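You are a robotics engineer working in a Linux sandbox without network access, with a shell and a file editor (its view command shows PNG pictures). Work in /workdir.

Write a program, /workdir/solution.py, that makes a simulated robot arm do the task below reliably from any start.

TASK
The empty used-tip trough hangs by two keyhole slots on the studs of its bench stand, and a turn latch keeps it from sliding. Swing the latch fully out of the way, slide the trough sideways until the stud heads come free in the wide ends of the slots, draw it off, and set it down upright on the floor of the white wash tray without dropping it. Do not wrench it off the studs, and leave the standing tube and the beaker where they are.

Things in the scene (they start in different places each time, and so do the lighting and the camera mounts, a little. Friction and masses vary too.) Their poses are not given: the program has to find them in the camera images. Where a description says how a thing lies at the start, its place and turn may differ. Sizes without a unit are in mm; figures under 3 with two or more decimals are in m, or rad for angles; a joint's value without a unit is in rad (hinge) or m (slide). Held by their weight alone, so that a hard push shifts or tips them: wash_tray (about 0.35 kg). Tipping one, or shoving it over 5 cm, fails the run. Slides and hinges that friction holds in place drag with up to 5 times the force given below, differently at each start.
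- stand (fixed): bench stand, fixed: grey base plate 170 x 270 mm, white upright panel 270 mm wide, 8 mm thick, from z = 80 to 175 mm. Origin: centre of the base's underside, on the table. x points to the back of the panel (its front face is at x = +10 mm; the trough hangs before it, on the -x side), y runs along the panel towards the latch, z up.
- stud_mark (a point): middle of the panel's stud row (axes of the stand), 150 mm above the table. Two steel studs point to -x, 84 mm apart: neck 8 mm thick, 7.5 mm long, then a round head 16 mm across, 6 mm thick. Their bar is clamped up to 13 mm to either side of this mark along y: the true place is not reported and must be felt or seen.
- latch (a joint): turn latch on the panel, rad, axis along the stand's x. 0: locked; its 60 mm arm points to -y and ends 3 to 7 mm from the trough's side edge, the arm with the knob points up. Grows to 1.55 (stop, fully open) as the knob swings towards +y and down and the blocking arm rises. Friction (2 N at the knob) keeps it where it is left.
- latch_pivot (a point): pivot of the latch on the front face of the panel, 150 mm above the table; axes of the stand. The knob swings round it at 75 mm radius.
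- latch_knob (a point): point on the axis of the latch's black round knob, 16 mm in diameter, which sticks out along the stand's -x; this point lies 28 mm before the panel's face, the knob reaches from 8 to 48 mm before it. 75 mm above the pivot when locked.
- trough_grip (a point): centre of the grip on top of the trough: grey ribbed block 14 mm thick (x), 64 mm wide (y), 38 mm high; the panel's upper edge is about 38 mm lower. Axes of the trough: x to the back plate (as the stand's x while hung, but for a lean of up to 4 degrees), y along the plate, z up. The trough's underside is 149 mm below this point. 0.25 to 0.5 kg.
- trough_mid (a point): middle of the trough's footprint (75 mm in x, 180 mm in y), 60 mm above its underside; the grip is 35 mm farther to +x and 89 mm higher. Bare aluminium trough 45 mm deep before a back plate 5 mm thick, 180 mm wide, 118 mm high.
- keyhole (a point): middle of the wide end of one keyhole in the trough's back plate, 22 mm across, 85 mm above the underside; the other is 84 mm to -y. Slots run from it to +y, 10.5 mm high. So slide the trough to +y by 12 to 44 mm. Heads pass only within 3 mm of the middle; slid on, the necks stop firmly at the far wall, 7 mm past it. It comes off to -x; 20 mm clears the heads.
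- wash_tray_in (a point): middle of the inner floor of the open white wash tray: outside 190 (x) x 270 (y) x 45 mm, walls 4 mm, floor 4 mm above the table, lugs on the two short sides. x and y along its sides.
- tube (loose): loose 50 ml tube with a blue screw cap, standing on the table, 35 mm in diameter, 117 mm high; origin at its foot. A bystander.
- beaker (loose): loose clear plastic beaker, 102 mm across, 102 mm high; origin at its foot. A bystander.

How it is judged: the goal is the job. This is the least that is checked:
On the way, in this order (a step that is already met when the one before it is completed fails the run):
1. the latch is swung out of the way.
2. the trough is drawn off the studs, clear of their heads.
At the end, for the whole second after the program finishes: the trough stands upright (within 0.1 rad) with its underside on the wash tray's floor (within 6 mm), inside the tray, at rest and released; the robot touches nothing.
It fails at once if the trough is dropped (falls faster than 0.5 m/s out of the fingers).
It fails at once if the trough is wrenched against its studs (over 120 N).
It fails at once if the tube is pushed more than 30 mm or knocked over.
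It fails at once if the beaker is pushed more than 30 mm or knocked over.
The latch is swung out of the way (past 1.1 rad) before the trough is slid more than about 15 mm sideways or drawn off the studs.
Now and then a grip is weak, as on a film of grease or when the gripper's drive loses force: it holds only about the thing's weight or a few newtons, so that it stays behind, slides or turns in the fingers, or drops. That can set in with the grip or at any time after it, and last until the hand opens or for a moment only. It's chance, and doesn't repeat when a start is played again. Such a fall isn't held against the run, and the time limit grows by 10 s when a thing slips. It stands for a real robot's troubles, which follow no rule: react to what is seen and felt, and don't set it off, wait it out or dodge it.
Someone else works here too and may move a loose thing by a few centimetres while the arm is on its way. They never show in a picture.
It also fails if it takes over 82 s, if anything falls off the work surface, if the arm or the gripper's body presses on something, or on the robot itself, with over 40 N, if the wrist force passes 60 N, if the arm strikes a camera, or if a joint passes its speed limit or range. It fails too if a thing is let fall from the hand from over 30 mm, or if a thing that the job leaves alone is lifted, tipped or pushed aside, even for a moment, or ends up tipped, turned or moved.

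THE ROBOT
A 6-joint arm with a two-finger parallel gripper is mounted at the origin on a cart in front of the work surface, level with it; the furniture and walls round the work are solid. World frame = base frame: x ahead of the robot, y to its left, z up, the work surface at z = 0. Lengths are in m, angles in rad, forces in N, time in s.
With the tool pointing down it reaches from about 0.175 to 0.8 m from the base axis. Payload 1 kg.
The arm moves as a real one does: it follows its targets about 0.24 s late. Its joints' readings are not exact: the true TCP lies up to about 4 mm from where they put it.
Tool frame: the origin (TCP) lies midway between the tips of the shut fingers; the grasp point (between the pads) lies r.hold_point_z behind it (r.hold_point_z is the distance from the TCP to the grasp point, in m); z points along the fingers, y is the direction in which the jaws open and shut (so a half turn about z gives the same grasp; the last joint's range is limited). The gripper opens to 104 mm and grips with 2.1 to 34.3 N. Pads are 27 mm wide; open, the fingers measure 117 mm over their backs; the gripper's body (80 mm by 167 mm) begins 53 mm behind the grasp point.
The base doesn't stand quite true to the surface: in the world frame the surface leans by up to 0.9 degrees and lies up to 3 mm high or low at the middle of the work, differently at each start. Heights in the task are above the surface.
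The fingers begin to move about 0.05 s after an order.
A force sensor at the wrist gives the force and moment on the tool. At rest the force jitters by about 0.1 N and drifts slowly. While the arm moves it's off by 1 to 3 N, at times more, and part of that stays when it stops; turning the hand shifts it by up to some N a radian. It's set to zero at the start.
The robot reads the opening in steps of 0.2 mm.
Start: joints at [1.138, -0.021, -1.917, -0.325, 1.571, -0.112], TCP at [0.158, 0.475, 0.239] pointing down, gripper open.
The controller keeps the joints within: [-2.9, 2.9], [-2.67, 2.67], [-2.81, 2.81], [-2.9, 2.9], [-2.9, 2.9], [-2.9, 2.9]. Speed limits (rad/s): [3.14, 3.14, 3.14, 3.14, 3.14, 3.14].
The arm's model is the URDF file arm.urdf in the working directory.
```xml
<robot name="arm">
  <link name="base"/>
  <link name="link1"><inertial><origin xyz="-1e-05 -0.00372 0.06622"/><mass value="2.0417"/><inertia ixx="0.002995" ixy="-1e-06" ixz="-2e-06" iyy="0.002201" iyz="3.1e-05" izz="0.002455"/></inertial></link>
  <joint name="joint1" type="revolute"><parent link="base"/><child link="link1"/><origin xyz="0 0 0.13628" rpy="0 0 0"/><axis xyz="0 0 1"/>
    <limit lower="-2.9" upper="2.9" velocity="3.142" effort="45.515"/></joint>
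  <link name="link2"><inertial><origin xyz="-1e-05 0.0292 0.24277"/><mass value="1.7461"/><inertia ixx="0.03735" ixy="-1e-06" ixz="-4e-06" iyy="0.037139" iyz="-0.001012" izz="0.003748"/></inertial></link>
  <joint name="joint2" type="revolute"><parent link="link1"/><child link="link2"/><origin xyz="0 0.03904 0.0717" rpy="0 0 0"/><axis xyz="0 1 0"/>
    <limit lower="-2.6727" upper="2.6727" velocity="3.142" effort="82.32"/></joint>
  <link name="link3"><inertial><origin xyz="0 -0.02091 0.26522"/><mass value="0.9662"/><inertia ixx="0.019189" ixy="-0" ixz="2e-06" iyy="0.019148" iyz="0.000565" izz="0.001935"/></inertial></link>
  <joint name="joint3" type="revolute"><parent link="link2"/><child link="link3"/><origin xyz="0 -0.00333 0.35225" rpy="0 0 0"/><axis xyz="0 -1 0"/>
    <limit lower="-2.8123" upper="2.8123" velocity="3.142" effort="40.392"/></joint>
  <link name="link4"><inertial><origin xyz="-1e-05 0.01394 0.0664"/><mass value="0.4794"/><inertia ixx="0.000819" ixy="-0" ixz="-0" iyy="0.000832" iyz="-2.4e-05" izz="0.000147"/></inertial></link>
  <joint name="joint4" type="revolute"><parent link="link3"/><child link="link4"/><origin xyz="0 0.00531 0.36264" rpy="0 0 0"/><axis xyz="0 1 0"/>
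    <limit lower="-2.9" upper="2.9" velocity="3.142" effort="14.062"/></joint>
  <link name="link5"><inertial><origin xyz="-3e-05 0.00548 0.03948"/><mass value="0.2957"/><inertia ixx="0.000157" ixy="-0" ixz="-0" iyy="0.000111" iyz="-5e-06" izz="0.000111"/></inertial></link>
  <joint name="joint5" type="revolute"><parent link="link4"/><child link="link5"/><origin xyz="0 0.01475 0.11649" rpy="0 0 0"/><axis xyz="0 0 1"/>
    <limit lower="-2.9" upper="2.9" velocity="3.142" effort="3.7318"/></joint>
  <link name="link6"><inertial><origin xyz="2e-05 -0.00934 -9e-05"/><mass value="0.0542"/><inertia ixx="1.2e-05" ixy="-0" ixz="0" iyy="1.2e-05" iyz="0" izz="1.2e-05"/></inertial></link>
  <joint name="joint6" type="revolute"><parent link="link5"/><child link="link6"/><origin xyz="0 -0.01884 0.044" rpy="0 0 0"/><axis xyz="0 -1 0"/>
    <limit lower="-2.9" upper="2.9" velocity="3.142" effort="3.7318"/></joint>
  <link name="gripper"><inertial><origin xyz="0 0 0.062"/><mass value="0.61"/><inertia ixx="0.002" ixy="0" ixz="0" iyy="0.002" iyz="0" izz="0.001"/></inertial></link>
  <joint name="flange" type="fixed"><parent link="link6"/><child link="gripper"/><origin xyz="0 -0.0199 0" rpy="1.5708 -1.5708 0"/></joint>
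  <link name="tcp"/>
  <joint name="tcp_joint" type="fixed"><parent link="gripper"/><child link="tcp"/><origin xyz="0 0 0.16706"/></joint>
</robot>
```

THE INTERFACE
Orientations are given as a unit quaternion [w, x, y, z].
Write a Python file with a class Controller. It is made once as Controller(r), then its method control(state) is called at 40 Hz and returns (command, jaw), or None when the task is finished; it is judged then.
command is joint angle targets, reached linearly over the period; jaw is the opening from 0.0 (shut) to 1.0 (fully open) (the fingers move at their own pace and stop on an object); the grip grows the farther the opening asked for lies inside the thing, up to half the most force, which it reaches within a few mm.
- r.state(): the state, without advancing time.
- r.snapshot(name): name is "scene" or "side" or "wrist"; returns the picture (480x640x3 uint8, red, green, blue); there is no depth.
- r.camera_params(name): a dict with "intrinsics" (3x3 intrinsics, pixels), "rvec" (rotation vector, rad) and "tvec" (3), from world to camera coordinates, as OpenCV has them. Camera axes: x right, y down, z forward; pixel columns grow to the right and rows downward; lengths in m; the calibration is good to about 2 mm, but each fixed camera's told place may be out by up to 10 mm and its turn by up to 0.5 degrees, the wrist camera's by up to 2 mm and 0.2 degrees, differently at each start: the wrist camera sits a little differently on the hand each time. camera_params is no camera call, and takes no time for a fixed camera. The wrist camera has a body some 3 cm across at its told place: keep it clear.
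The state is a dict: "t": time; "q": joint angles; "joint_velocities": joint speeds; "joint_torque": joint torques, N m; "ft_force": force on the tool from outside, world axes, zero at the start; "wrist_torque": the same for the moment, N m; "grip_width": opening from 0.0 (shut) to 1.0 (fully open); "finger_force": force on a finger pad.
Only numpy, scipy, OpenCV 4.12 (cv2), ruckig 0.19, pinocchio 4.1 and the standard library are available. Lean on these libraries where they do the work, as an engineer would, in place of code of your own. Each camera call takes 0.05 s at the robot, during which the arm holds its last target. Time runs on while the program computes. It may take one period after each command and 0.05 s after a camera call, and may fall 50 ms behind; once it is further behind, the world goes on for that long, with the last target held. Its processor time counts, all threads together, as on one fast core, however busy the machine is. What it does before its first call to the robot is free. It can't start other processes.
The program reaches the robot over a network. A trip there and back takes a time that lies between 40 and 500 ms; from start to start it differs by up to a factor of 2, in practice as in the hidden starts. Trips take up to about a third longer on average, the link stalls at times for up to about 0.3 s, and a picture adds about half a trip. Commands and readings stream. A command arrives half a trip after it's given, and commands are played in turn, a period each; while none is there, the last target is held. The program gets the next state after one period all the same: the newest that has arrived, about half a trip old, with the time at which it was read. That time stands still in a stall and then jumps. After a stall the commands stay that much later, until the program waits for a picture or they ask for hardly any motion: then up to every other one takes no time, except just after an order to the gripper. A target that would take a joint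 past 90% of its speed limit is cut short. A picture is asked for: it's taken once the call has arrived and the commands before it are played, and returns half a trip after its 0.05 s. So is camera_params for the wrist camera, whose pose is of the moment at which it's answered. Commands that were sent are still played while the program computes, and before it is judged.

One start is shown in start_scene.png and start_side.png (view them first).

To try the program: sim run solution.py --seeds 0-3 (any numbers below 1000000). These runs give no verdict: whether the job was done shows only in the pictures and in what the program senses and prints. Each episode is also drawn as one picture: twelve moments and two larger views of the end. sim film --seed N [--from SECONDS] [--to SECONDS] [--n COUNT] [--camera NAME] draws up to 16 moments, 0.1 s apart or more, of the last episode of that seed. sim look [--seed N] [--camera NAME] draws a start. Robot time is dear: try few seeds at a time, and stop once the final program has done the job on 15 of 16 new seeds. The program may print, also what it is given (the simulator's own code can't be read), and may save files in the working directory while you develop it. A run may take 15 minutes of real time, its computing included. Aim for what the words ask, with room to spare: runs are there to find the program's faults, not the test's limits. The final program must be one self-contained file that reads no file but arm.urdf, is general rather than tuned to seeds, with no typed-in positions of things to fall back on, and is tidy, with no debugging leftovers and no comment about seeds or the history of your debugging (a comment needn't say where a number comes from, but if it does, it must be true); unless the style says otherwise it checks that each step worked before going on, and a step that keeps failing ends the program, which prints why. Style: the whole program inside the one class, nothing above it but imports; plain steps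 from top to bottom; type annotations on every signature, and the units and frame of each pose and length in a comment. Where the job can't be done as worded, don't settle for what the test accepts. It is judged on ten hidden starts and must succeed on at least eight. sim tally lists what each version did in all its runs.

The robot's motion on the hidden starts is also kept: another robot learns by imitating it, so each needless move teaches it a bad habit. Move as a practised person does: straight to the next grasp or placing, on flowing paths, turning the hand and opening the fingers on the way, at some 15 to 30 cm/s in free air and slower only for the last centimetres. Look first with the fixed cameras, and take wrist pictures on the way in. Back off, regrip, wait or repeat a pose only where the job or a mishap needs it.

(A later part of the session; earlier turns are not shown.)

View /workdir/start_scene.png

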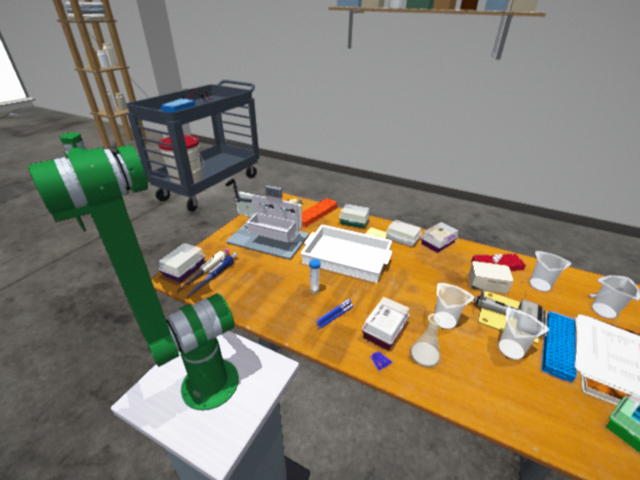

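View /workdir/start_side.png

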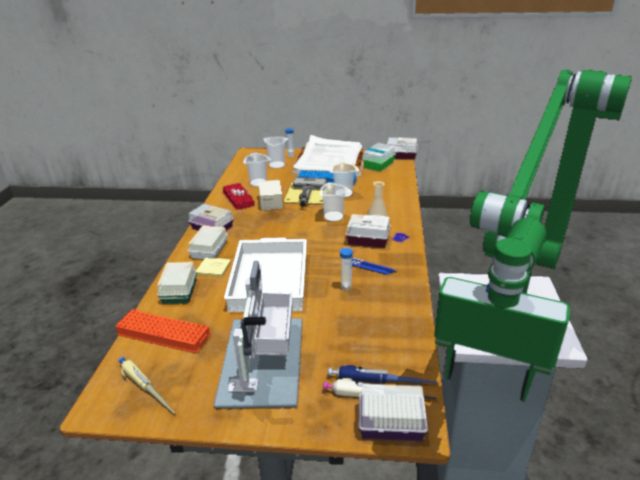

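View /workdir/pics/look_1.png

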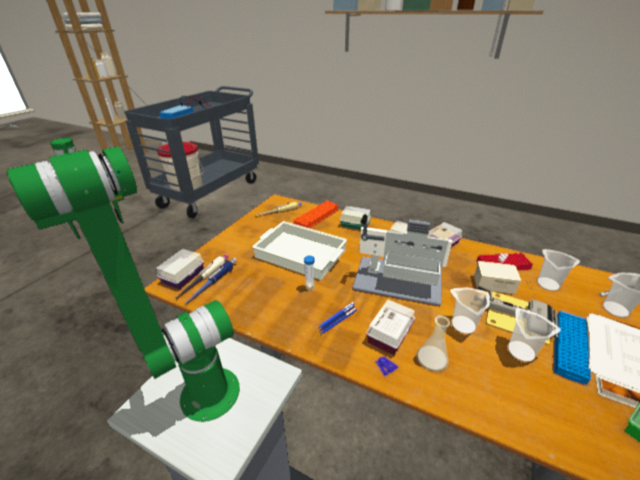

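```bash
cd /workdir; mkdir -p data dev; cat > dev/grab.py <<'E'
import numpy as np, cv2, pickle, time, os
class Controller:
    def __init__(s,r):
        s.r=r
        d={}
        print([a for a in dir(r) if not a.startswith('_')], r.hold_point_z)
        for n in ('scene','side','wrist'):
            t0=r.state()['t']
            d[n]=r.snapshot(n); d[n+'_p']=r.camera_params(n)
            print(n,t0,r.state()['t'])
        d['state']=r.state()
        print(d['state'],d['scene_p'],d['side_p'],d['wrist_p'])
        k=len([f for f in os.listdir('/workdir/data') if f.startswith('g')])
        pickle.dump(d,open('/workdir/data/g_%d.pkl'%(abs(hash(d['scene'].tobytes()))%100000),'wb'))
        print('saved',abs(hash(d['scene'].tobytes()))%100000)
    def control(s,state): return None
E
time sim run dev/grab.py --seeds 0-1; ls data pics
```

```bash
cd /workdir; for s in 2 3 4 5 6 7 8 9 10 11 12 13; do for c in scene side; do sim look --seed $s --camera $c; done; done | tail -3; ls pics
```

```text
seed 0: ran (1.86 s)
  peaks (forces smoothed over 0.04 s; joint_speed as a share of its limit): {'wrist_N': 0.01, 'joint_speed': 0.0}
  printed:
    ['IKError', 'camera_params', 'hold_point_z', 'snapshot', 'state'] 0.0115
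    scene 0.0 0.1167
    side 0.1167 0.2667
    wrist 0.2667 0.5167
    {'t': 0.5167, 'q': array([ 1.14025979, -0.01915333, -1.91649507, -0.32009762,  1.57242628,
           -0.11186521]), 'joint_velocities': array([-1.72735961e-04,  1.76461920e-03,  4.84243009e-05, -3.04451114e-03,
           -1.77130037e-03,  8.81378526e-05]), 'joint_torque': array([ 0.03008218, -8.58441382, 10.08852373, -1.83078925,  0.02967161,
           -0.01405346]), 'ft_force': array([ 0.08634366, -0.08104392, -0.02448452]), 'wrist_torque': array([-0.0002033 ,  0.00381051, -0.01135302]), 'finger_force': 0.0, 'grip_width': 0.999971081550029} {'intrinsics': array([[343.67239997,   0.        , 322.64998824],
           [  0.        , 343.67239997, 240.06026666],
           [  0.        ,   0.        ,   1.        ]]), 'rvec': array([ 1.87045813, -1.20922273,  0.59661935]), 'tvec': array([-0.26200457,  0.34556471,  0.81762427])} {'intrinsics': array([[520.70828858,   0.        , 322.19673691],
           [  0.        , 520.70828858, 243.26277097],
           [  0.        ,   0.        ,   1.        ]]), 'rvec': array([ 0.17912002, -2.66046575,  1.50896317]), 'tvec': array([0.45204115, 0.19250317, 1.28604886])} {'intrinsics': array([[513.0893097 ,   0.        , 326.07991658],
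           [  0.        , 513.0893097 , 224.7883029 ],
           [  0.        ,   0.        ,   1.        ]]), 'rvec': array([-2.78406837,  0.44618161,  0.07793575]), 'tvec': array([0.01260743, 0.43086144, 0.54964117])}
    saved 83244
seed 1: ran (2.1 s)
  peaks (forces smoothed over 0.04 s; joint_speed as a share of its limit): {'wrist_N': 0.01, 'joint_speed': 0.0}
  printed:
    ['IKError', 'camera_params', 'hold_point_z', 'snapshot', 'state'] 0.0115
    scene 0.0 0.1583
    side 0.1583 0.4
    wrist 0.4 0.75
    {'t': 0.75, 'q': array([ 1.14035178, -0.02062195, -1.92026223, -0.32023064,  1.57250176,
           -0.11182073]), 'joint_velocities': array([ 1.11533407e-03, -1.06319617e-03, -5.13983452e-04,  1.86683693e-03,
           -1.42559820e-04,  6.87565899e-05]), 'joint_torque': array([-1.09264965e-01, -1.05538093e+01,  9.06011292e+00, -1.79437406e+00,
           -8.68988983e-03,  2.28689913e-02]), 'ft_force': array([ 0.00949797,  0.15249562, -0.09882453]), 'wrist_torque': array([-0.00386401,  0.00530911,  0.01711464]), 'finger_force': 0.0, 'grip_width': 0.999971081550029} {'intrinsics': array([[343.67239997,   0.        , 322.64998824],
           [  0.        , 343.67239997, 240.06026666],
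           [  0.        ,   0.        ,   1.        ]]), 'rvec': array([ 1.89888886, -1.18399269,  0.61268082]), 'tvec': array([-0.26247488,  0.3591144 ,  0.79493075])} {'intrinsics': array([[520.70828858,   0.        , 322.19673691],
           [  0.        , 520.70828858, 243.26277097],
           [  0.        ,   0.        ,   1.        ]]), 'rvec': array([ 0.16973481, -2.68692466,  1.51279931]), 'tvec': array([0.44856371, 0.19162773, 1.31205731])} {'intrinsics': array([[513.0893097 ,   0.        , 326.07991658],
           [  0.        , 513.0893097 , 224.7883029 ],
           [  0.        ,   0.        ,   1.        ]]), 'rvec': array([-2.78193017,  0.44567776,  0.07885809]), 'tvec': array([0.01284998, 0.42920386, 0.54902218])}
    saved 25345
2 run
data:
g_25345.pkl
g_83244.pkl

pics:
look_1.png

real	0m4.723s
user	0m0.021s
sys	0m0.017s
```

```text
picture: /workdir/pics/look_23.png
picture: /workdir/pics/look_24.png
picture: /workdir/pics/look_25.png
look_1.png
look_10.png
look_11.png
look_12.png
look_13.png
look_14.png
look_15.png
look_16.png
look_17.png
look_18.png
look_19.png
look_2.png
look_20.png
look_21.png
look_22.png
look_23.png
look_24.png
look_25.png
look_3.png
look_4.png
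look_5.png
look_6.png
look_7.png
look_8.png
look_9.png
```

```bash
cd /workdir; cat > dev/m.py <<'E'
import cv2,numpy as np
a=[cv2.imread(f'pics/look_{i}.png')[160:380,170:530] for i in range(2,26,2)]
a=[cv2.resize(x,None,fx=1.5,fy=1.5,interpolation=cv2.INTER_CUBIC) for x in a]
cv2.imwrite('pics/m1.png',np.vstack([np.hstack(a[i:i+3]) for i in range(0,12,3)]))
a=[cv2.imread(f'pics/look_{i}.png')[150:450,130:430] for i in range(3,26,2)]
a=[cv2.resize(x,None,fx=1.4,fy=1.4,interpolation=cv2.INTER_CUBIC) for x in a]
cv2.imwrite('pics/m2.png',np.vstack([np.hstack(a[i:i+4]) for i in range(0,12,4)]))
import pickle
d=pickle.load(open('data/g_83244.pkl','rb'))
cv2.imwrite('pics/w.png',d['wrist'][...,::-1])
import pinocchio as pin
np.set_printoptions(precision=4,suppress=True)
m=pin.buildModelFromUrdf('arm.urdf');D=m.createData()
for f in ('data/g_83244.pkl','data/g_25345.pkl'):
  d=pickle.load(open(f,'rb'))
  pin.framesForwardKinematics(m,D,d['state']['q']);T=D.oMf[m.getFrameId('tcp')].homogeneous
  print(T)
  for n in('scene','side','wrist'):
    p=d[n+'_p'];C=np.eye(4);C[:3,:3]=cv2.Rodrigues(p['rvec'])[0];C[:3,3]=p['tvec'];C=np.linalg.inv(C);print(n,C[:3,3],C[:3,2])
  print(np.linalg.inv(T)@C)
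E
python3 dev/m.py
```

View /workdir/pics/m1.png

View /workdir/pics/m2.png

View /workdir/pics/w.png

```text
[[ 0.3133  0.9496 -0.0042  0.156 ]
 [ 0.9496 -0.3133 -0.0052  0.4741]
 [-0.0062 -0.0023 -1.      0.237 ]
 [ 0.      0.      0.      1.    ]]
scene [-0.3132 -0.4702  0.7331] [ 0.7397  0.3751 -0.5588]
side [0.2991 1.0577 0.829 ] [ 0.1249 -0.8495 -0.5126]
wrist [0.172  0.5582 0.383 ] [-0.103  -0.3028 -0.9475]
[[ 0.0003 -0.9494 -0.314   0.0841]
 [ 1.      0.0006 -0.0008 -0.0115]
 [ 0.0009 -0.314   0.9494 -0.1465]
 [ 0.      0.      0.      1.    ]]
[[ 0.3132  0.9497 -0.0051  0.1554]
 [ 0.9496 -0.3133 -0.0071  0.473 ]
 [-0.0084 -0.0027 -1.      0.2359]
 [ 0.      0.      0.      1.    ]]
scene [-0.2863 -0.4439  0.7421] [ 0.737   0.3727 -0.5639]
side [0.327  1.0698 0.8414] [ 0.1002 -0.8489 -0.519 ]
wrist [0.1716 0.5574 0.3816] [-0.104  -0.3048 -0.9467]
[[ 0.0003 -0.9494 -0.3141  0.0841]
 [ 1.      0.0006 -0.0008 -0.0115]
 [ 0.0009 -0.3141  0.9494 -0.1464]
 [ 0.      0.      0.      1.    ]]
```

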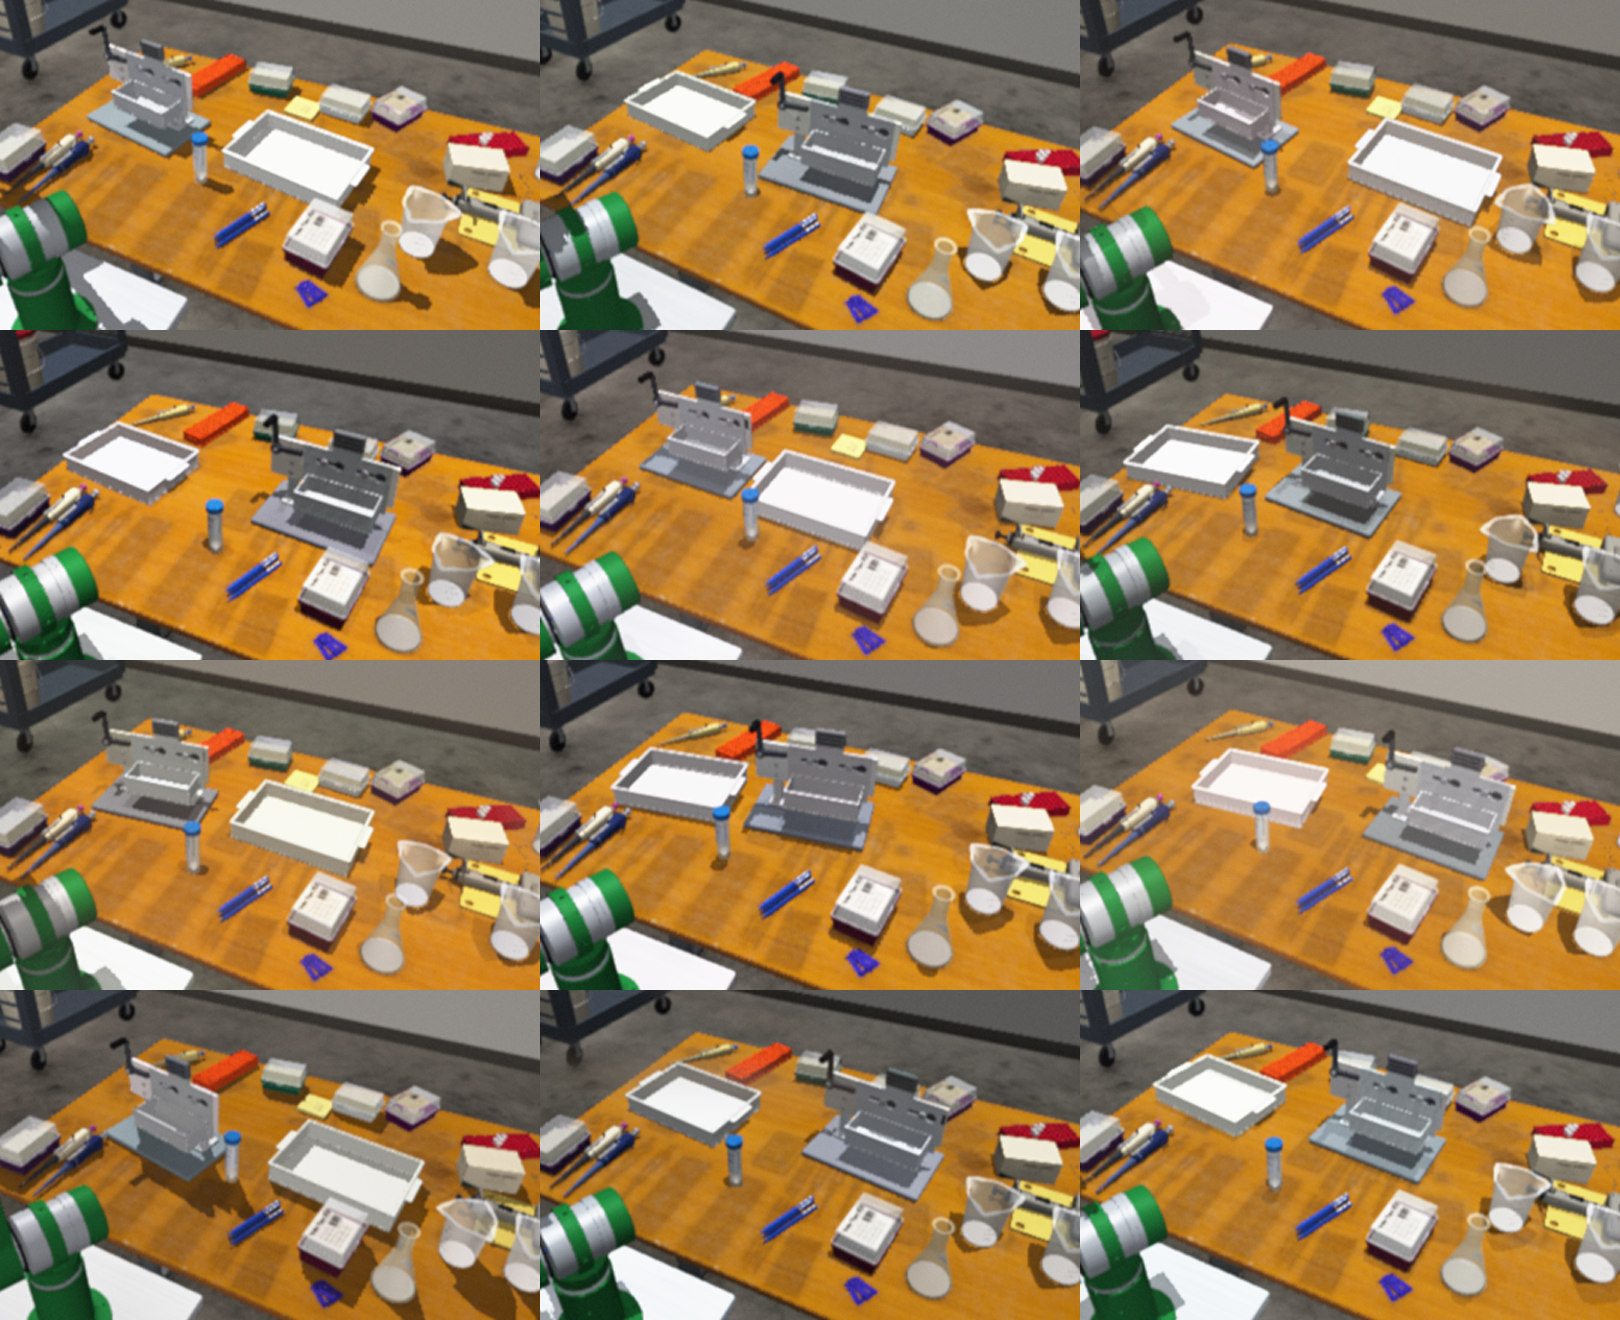

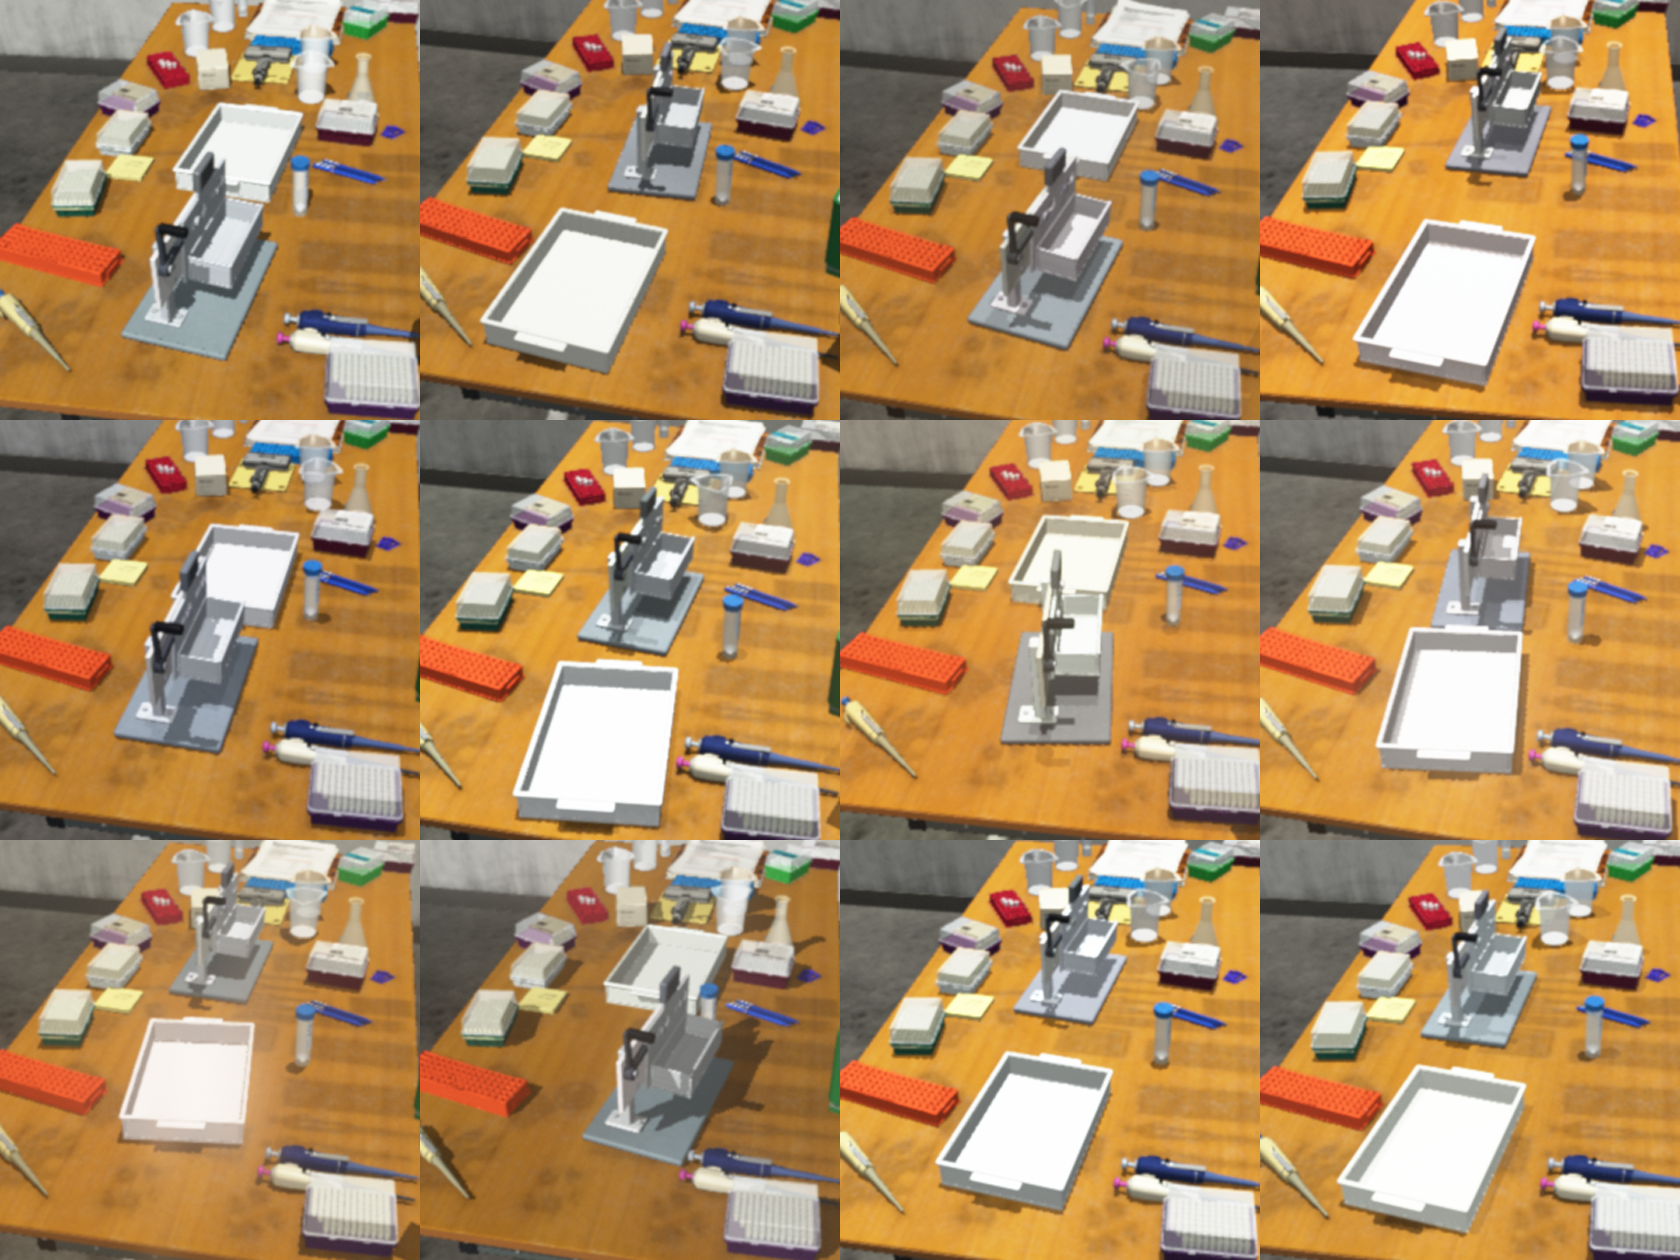

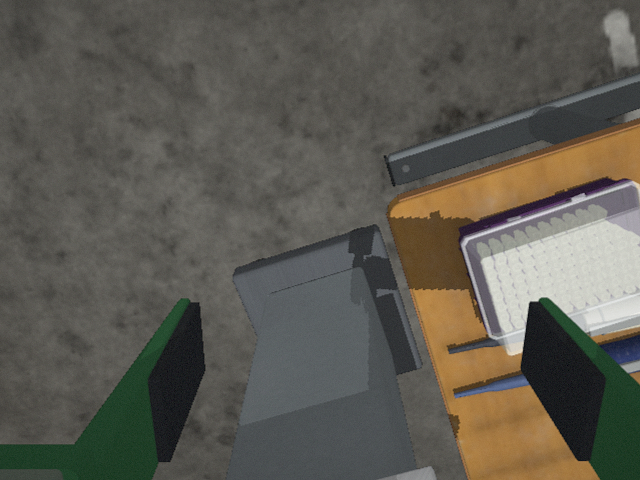

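```bash
cd /workdir; cat > dev/rect.py <<'E'
import cv2,numpy as np,pickle
out=[]
for f in ('data/g_83244.pkl','data/g_25345.pkl'):
  d=pickle.load(open(f,'rb'));row=[]
  for n in('scene','side'):
    p=d[n+'_p'];R=cv2.Rodrigues(p['rvec'])[0];K=p['intrinsics']
    z=0.008
    H=K@np.c_[R[:,0],R[:,1],R[:,2]*z+p['tvec']]@np.array([[0,-.001,.85],[-.001,0,.6],[0,0,1]])
    im=cv2.warpPerspective(d[n][...,::-1],H,(900,650),flags=cv2.WARP_INVERSE_MAP|cv2.INTER_CUBIC)
    for i in range(0,900,100): cv2.line(im,(i,0),(i,650),(0,0,0),1);cv2.putText(im,'%.1f'%(.6-i/1000),(i,12),0,.4,(255,255,255))
    for i in range(50,650,100): cv2.line(im,(0,i),(900,i),(0,0,0),1);cv2.putText(im,'%.1f'%(.85-i/1000),(0,i),0,.4,(255,255,255))
    row.append(im)
  out.append(np.hstack(row))
cv2.imwrite('pics/r.png',np.vstack(out))
E
python3 dev/rect.py
```

View /workdir/pics/r.png

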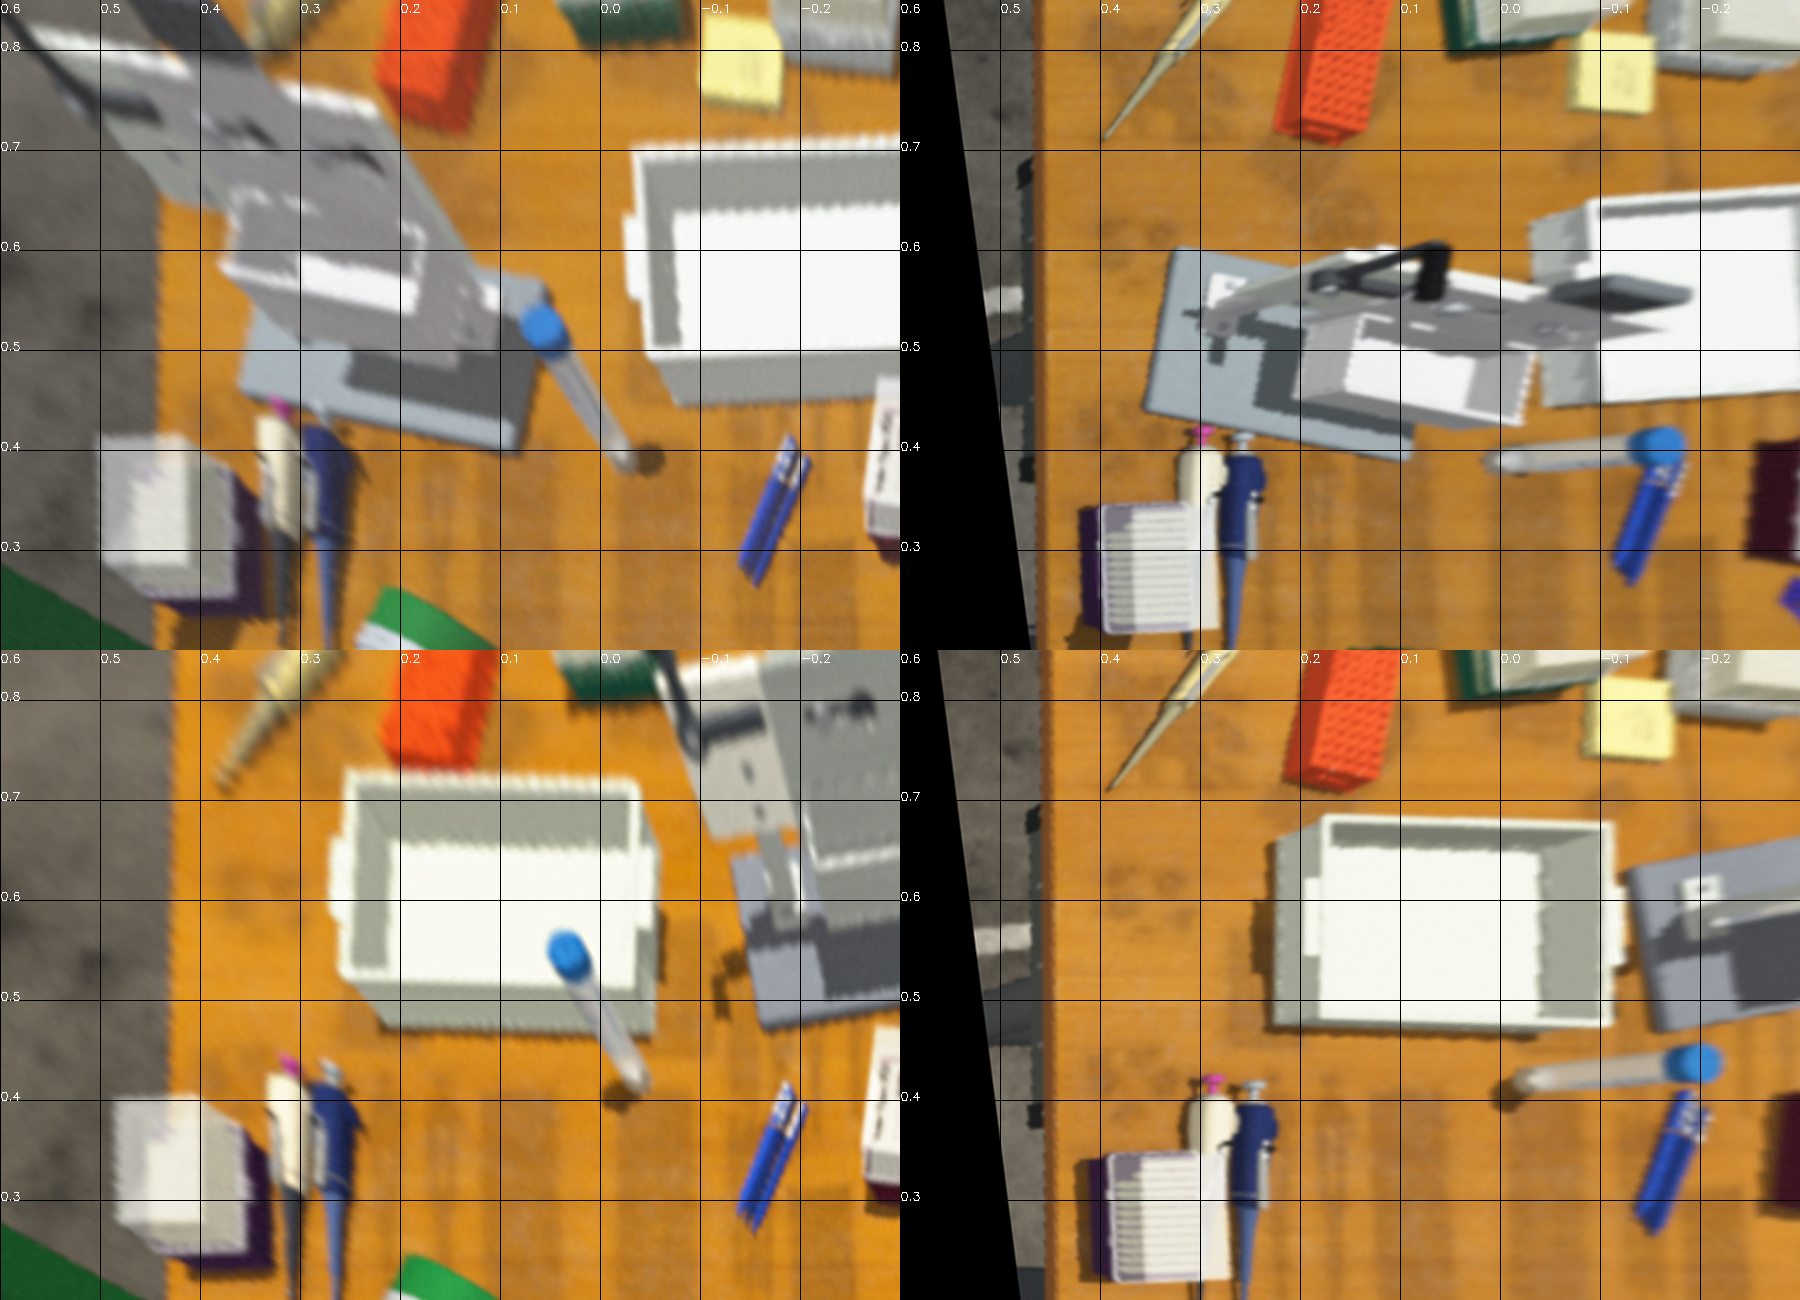

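```bash
cd /workdir; cat > dev/survey.py <<'E'
import numpy as np, cv2, pickle, pinocchio as pin
from scipy.spatial.transform import Rotation as Rot
class Controller:
    def __init__(s,r):
        s.r=r; s.m=pin.buildModelFromUrdf('arm.urdf'); s.D=s.m.createData(); s.f=s.m.getFrameId('tcp')
        s.q=r.state()['q'].copy(); s.g=s.run(); s.log=[]; s.jaw=1.
    def ik(s,T,q):
        q=q.copy()
        for i in range(200):
            pin.framesForwardKinematics(s.m,s.D,q); e=pin.log6(s.D.oMf[s.f].actInv(pin.SE3(T))).vector
            if np.linalg.norm(e)<1e-6: break
            J=pin.computeFrameJacobian(s.m,s.D,q,s.f); d=np.linalg.solve(J.T@J+1e-5*np.eye(6),J.T@e); q+=d*min(1,.2/np.abs(d).max())
        return q
    def go(s,T,dur):
        q0=s.q; q1=s.ik(T,q0); n=int(dur*40); print(q1.round(2))
        for i in range(1,n+1):
            u=i/n; s.q=q0+(q1-q0)*(10*u**3-15*u**4+6*u**5); yield
    def run(s):
        S=np.eye(4); S[:3,:3]=Rot.from_euler('z',-10.7,degrees=True).as_matrix(); S[:3,3]=[.5,.205,0]
        D=np.array([[0,1,0],[1,0,0],[0,0,-1.]])
        out=[]
        for p,back,lean,jaw in [((-.14,.10,.29),30,0,1),((-.10,.04,.26),35,-10,1),((-.15,.03,.17),65,-15,1),((-.02,.07,.29),0,0,0),((0,0,.29),0,0,.5),((0.04,0,.32),-15,0,1)]:
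            T=np.eye(4); T[:3,:3]=Rot.from_euler('y',-back,degrees=True).as_matrix()@Rot.from_euler('x',-lean,degrees=True).as_matrix()@D; T[:3,3]=p
            s.jaw=jaw
            if p[0]==-.02:
                U=T.copy();U[:3,3]=(-.12,.05,.3); yield from s.go(S@U,1.5)
            yield from s.go(S@T,2.)
            for i in range(25): yield
            out.append(dict(wrist=s.r.snapshot('wrist'),wrist_p=s.r.camera_params('wrist'),state=s.r.state(),cmd=s.q.copy(),side=s.r.snapshot('side'),scene=s.r.snapshot('scene')))
        pickle.dump((out,s.log),open('/workdir/data/survey.pkl','wb'))
    def control(s,st):
        s.log.append((st,s.q.copy()))
        try: next(s.g)
        except StopIteration: return None
        return s.q,s.jaw
E
sim run dev/survey.py --seeds 0; python3 -c "
import pickle,cv2,numpy as np
o,l=pickle.load(open('data/survey.pkl','rb'))
a=[x['wrist'][...,::-1] for x in o]
cv2.imwrite('pics/s.png',np.vstack([np.hstack(a[:3]),np.hstack(a[3:])]))
for x in o: print((x['state']['q']-x['cmd']).round(4),x['state']['ft_force'].round(2),x['state']['wrist_torque'].round(3))
cv2.imwrite('pics/s2.png',np.hstack([cv2.resize(o[3]['side'][100:420,150:400,::-1],None,fx=3,fy=3,interpolation=2),cv2.resize(o[4]['scene'][80:272,180:350,::-1],None,fx=5,fy=5,interpolation=2)]))
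"
```

View /workdir/pics/s.png

View /workdir/pics/s2.png

```text
seed 0: ran (21.82 s)
  peaks (forces smoothed over 0.04 s; joint_speed as a share of its limit): {'wrist_N': 0.76, 'joint_speed': 0.88}
  printed:
    [ 0.77 -0.12 -2.09 -0.72  1.15 -0.68]
    [ 0.57 -0.13 -2.35 -1.23  1.31 -0.95]
    [ 0.77  0.7  -2.48 -2.66  0.97 -1.14]
    [ 0.5  -0.12 -1.84 -0.14  1.57 -0.89]
    [ 0.41  0.13 -1.61 -0.17  1.57 -0.97]
    [ 0.29  0.06 -1.69 -0.18  1.57 -1.1 ]
    [ 0.22  0.29 -1.25  0.27  1.67 -1.18]
seed 0 drawn, picture: /workdir/pics/film_3_0.png
1 run
[0.0035 0.     0.     0.     0.0004 0.0001] [-0.89  0.63 -0.38] [0.077 0.285 0.016]
[0.0007 0.     0.0001 0.0001 0.0001 0.    ] [-0.77  0.35  0.67] [-0.029  0.308  0.011]
[-0.     -0.0001  0.0001  0.0002  0.0001  0.    ] [-1.41  0.19  0.4 ] [-0.043  0.467  0.028]
[-0.     -0.0001 -0.      0.      0.      0.    ] [-1.15  0.17  0.02] [-0.     0.051 -0.008]
[ 0.  0.  0. -0.  0. -0.] [-0.9   0.3   0.03] [0.025 0.022 0.007]
[-0.     -0.     -0.0001 -0.0001 -0.0001  0.    ] [-0.88  0.37  0.45] [-0.001 -0.095 -0.004]
```

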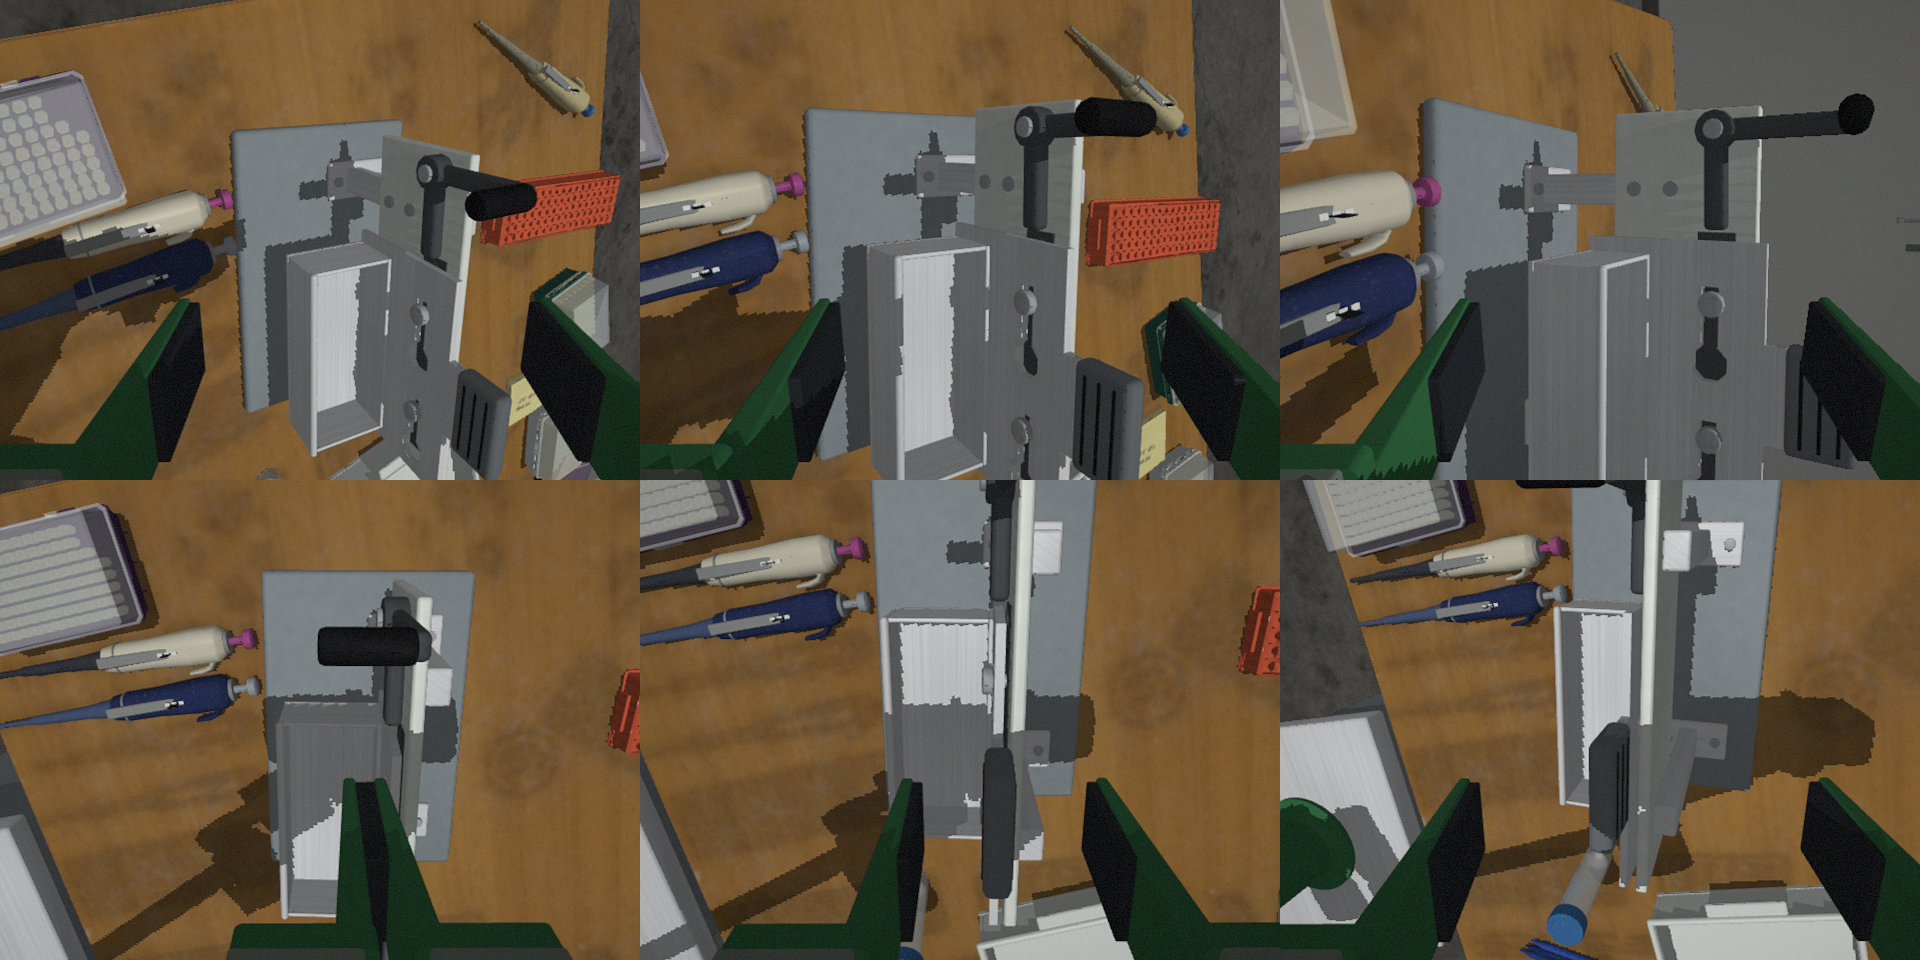

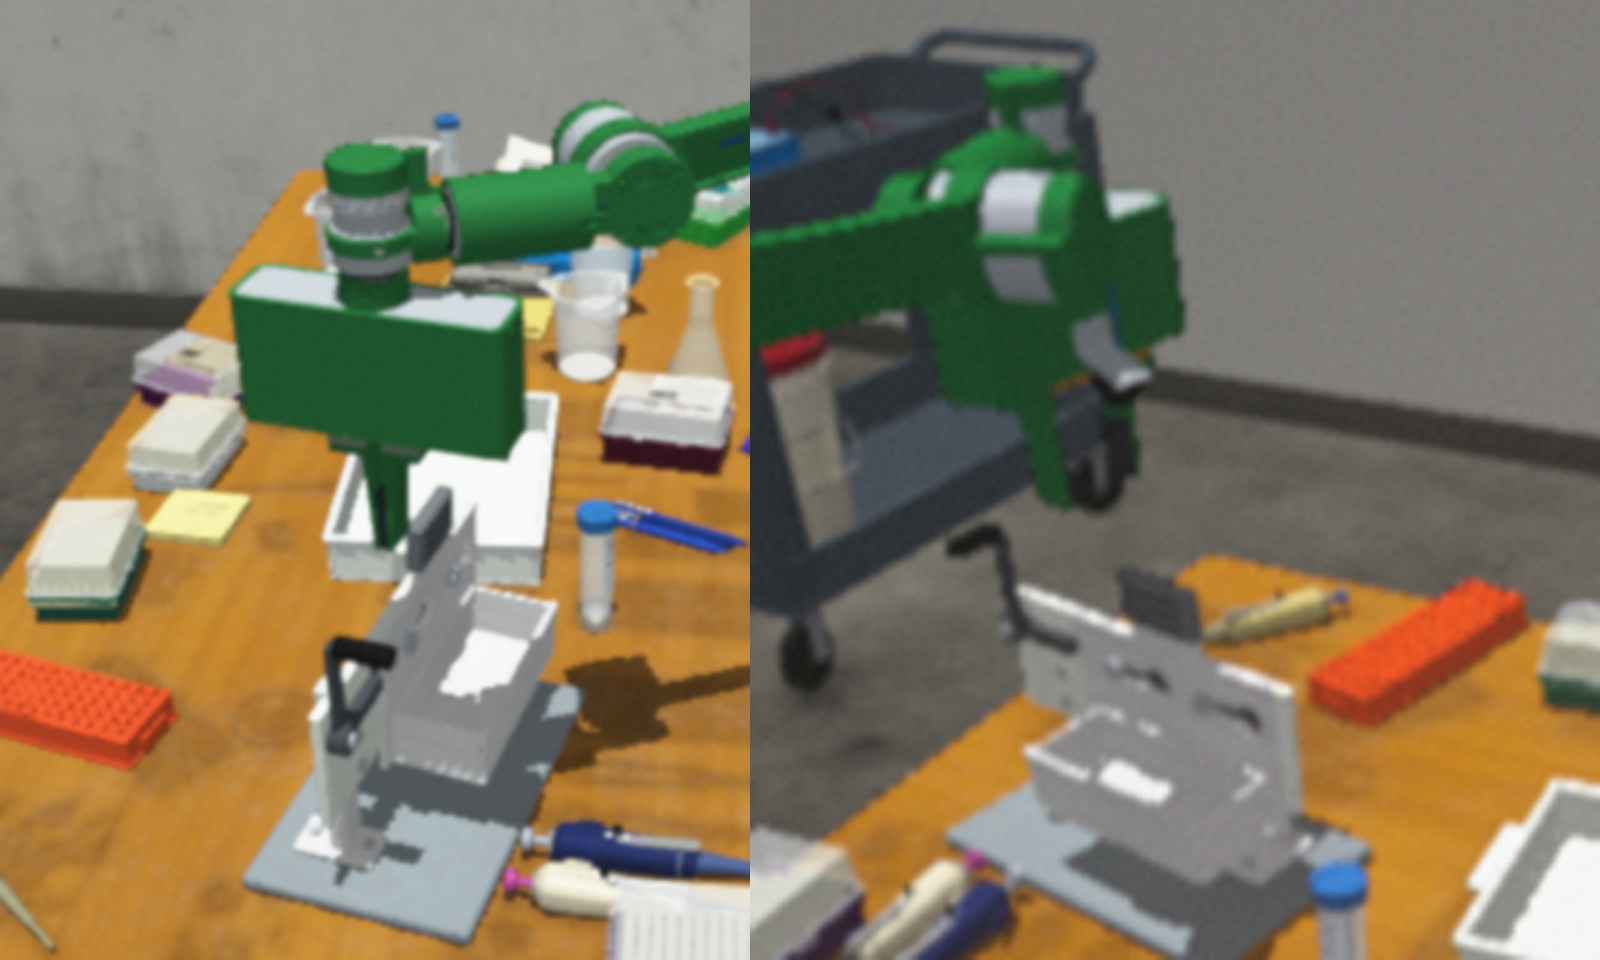

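```bash
cd /workdir; cat > dev/tri.py <<'E'
import pickle,cv2,numpy as np
np.set_printoptions(precision=1,suppress=True)
o,l=pickle.load(open('data/survey.pkl','rb'))
P=[x['wrist_p']['intrinsics']@np.c_[cv2.Rodrigues(x['wrist_p']['rvec'])[0],x['wrist_p']['tvec']] for x in o]
def tri(d):
    A=[]
    for v,(u,w) in d.items(): A+= [u*P[v][2]-P[v][0],w*P[v][2]-P[v][1]]
    A=np.array(A);X=np.linalg.lstsq(A[:,:3],-A[:,3],rcond=None)[0]
    return X
a=tri({0:(233,131),1:(166,109),2:(147,98),3:(264,92)});b=tri({0:(401,121),2:(297,133),3:(474,92)});c=tri({3:(447,380),4:(431,314),5:(470,309)})
print(a*1e3,b*1e3,c*1e3,np.linalg.norm(a-b),np.linalg.norm(b-c))
ey=(b-c)/np.linalg.norm(b-c);ex=b-a;ex-=ey*(ex@ey);ex/=np.linalg.norm(ex);print(ex*100,ey*100)
yaw=np.arctan2(-ey[0],ey[1]);print(np.degrees(yaw))
S=np.eye(4);S[:2,:2]=[[np.cos(yaw),-np.sin(yaw)],[np.sin(yaw),np.cos(yaw)]];S[:2,3]=(a+c)[:2]/2
L=lambda X:(np.linalg.inv(S)@np.r_[X,1])[:3]*1e3
print(S[:3,3]*1e3,'pivot',L(tri({0:(428,173),1:(386,127),2:(433,128)})),'stud',L(tri({0:(419,314),1:(385,302),2:(431,304)})),L(tri({0:(411,411),1:(380,430),2:(427,439)})))
ims=[]
for v in (0,1,2):
    H=P[v]@S@np.array([[0,0,.002],[-.0004,0,.16],[0,-.0004,.26],[0,0,1]])
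    im=cv2.warpPerspective(o[v]['wrist'][...,::-1],H,(800,560),flags=cv2.WARP_INVERSE_MAP|2);im=cv2.convertScaleAbs(im,alpha=1.5)
    for i in range(0,800,50): cv2.line(im,(i,0),(i,8),(0,255,255));cv2.putText(im,'%d'%(160-i*.4),(i,20),0,.4,(0,255,255))
    for i in range(25,560,50): cv2.line(im,(0,i),(8,i),(0,255,255));cv2.putText(im,'%d'%(260-i*.4),(10,i+4),0,.4,(0,255,255))
    ims.append(im)
ims.append(cv2.convertScaleAbs(cv2.resize(o[4]['wrist'][100:450,120:620,::-1],(800,560),interpolation=2),alpha=1.5))
cv2.imwrite('pics/s.png',np.vstack([np.hstack(ims[:2]),np.hstack(ims[2:])]))
np.save('data/S0.npy',S)
E
python3 dev/tri.py
```

View /workdir/pics/s.png

```text
[443.4 344.8  14.2] [606.1 313.6  19.7] [556.8  51.2  16.4] 0.1657953347031624 0.267068460390935
[ 98.2 -18.5   3.3] [18.5 98.3  1.2]
-10.651009018138343
[500.1 198.    0. ] pivot [ -1.8 118.7 156.8] stud [ -0.5  14.2 156.6] [ -1.7 -69.3 155.7]
```

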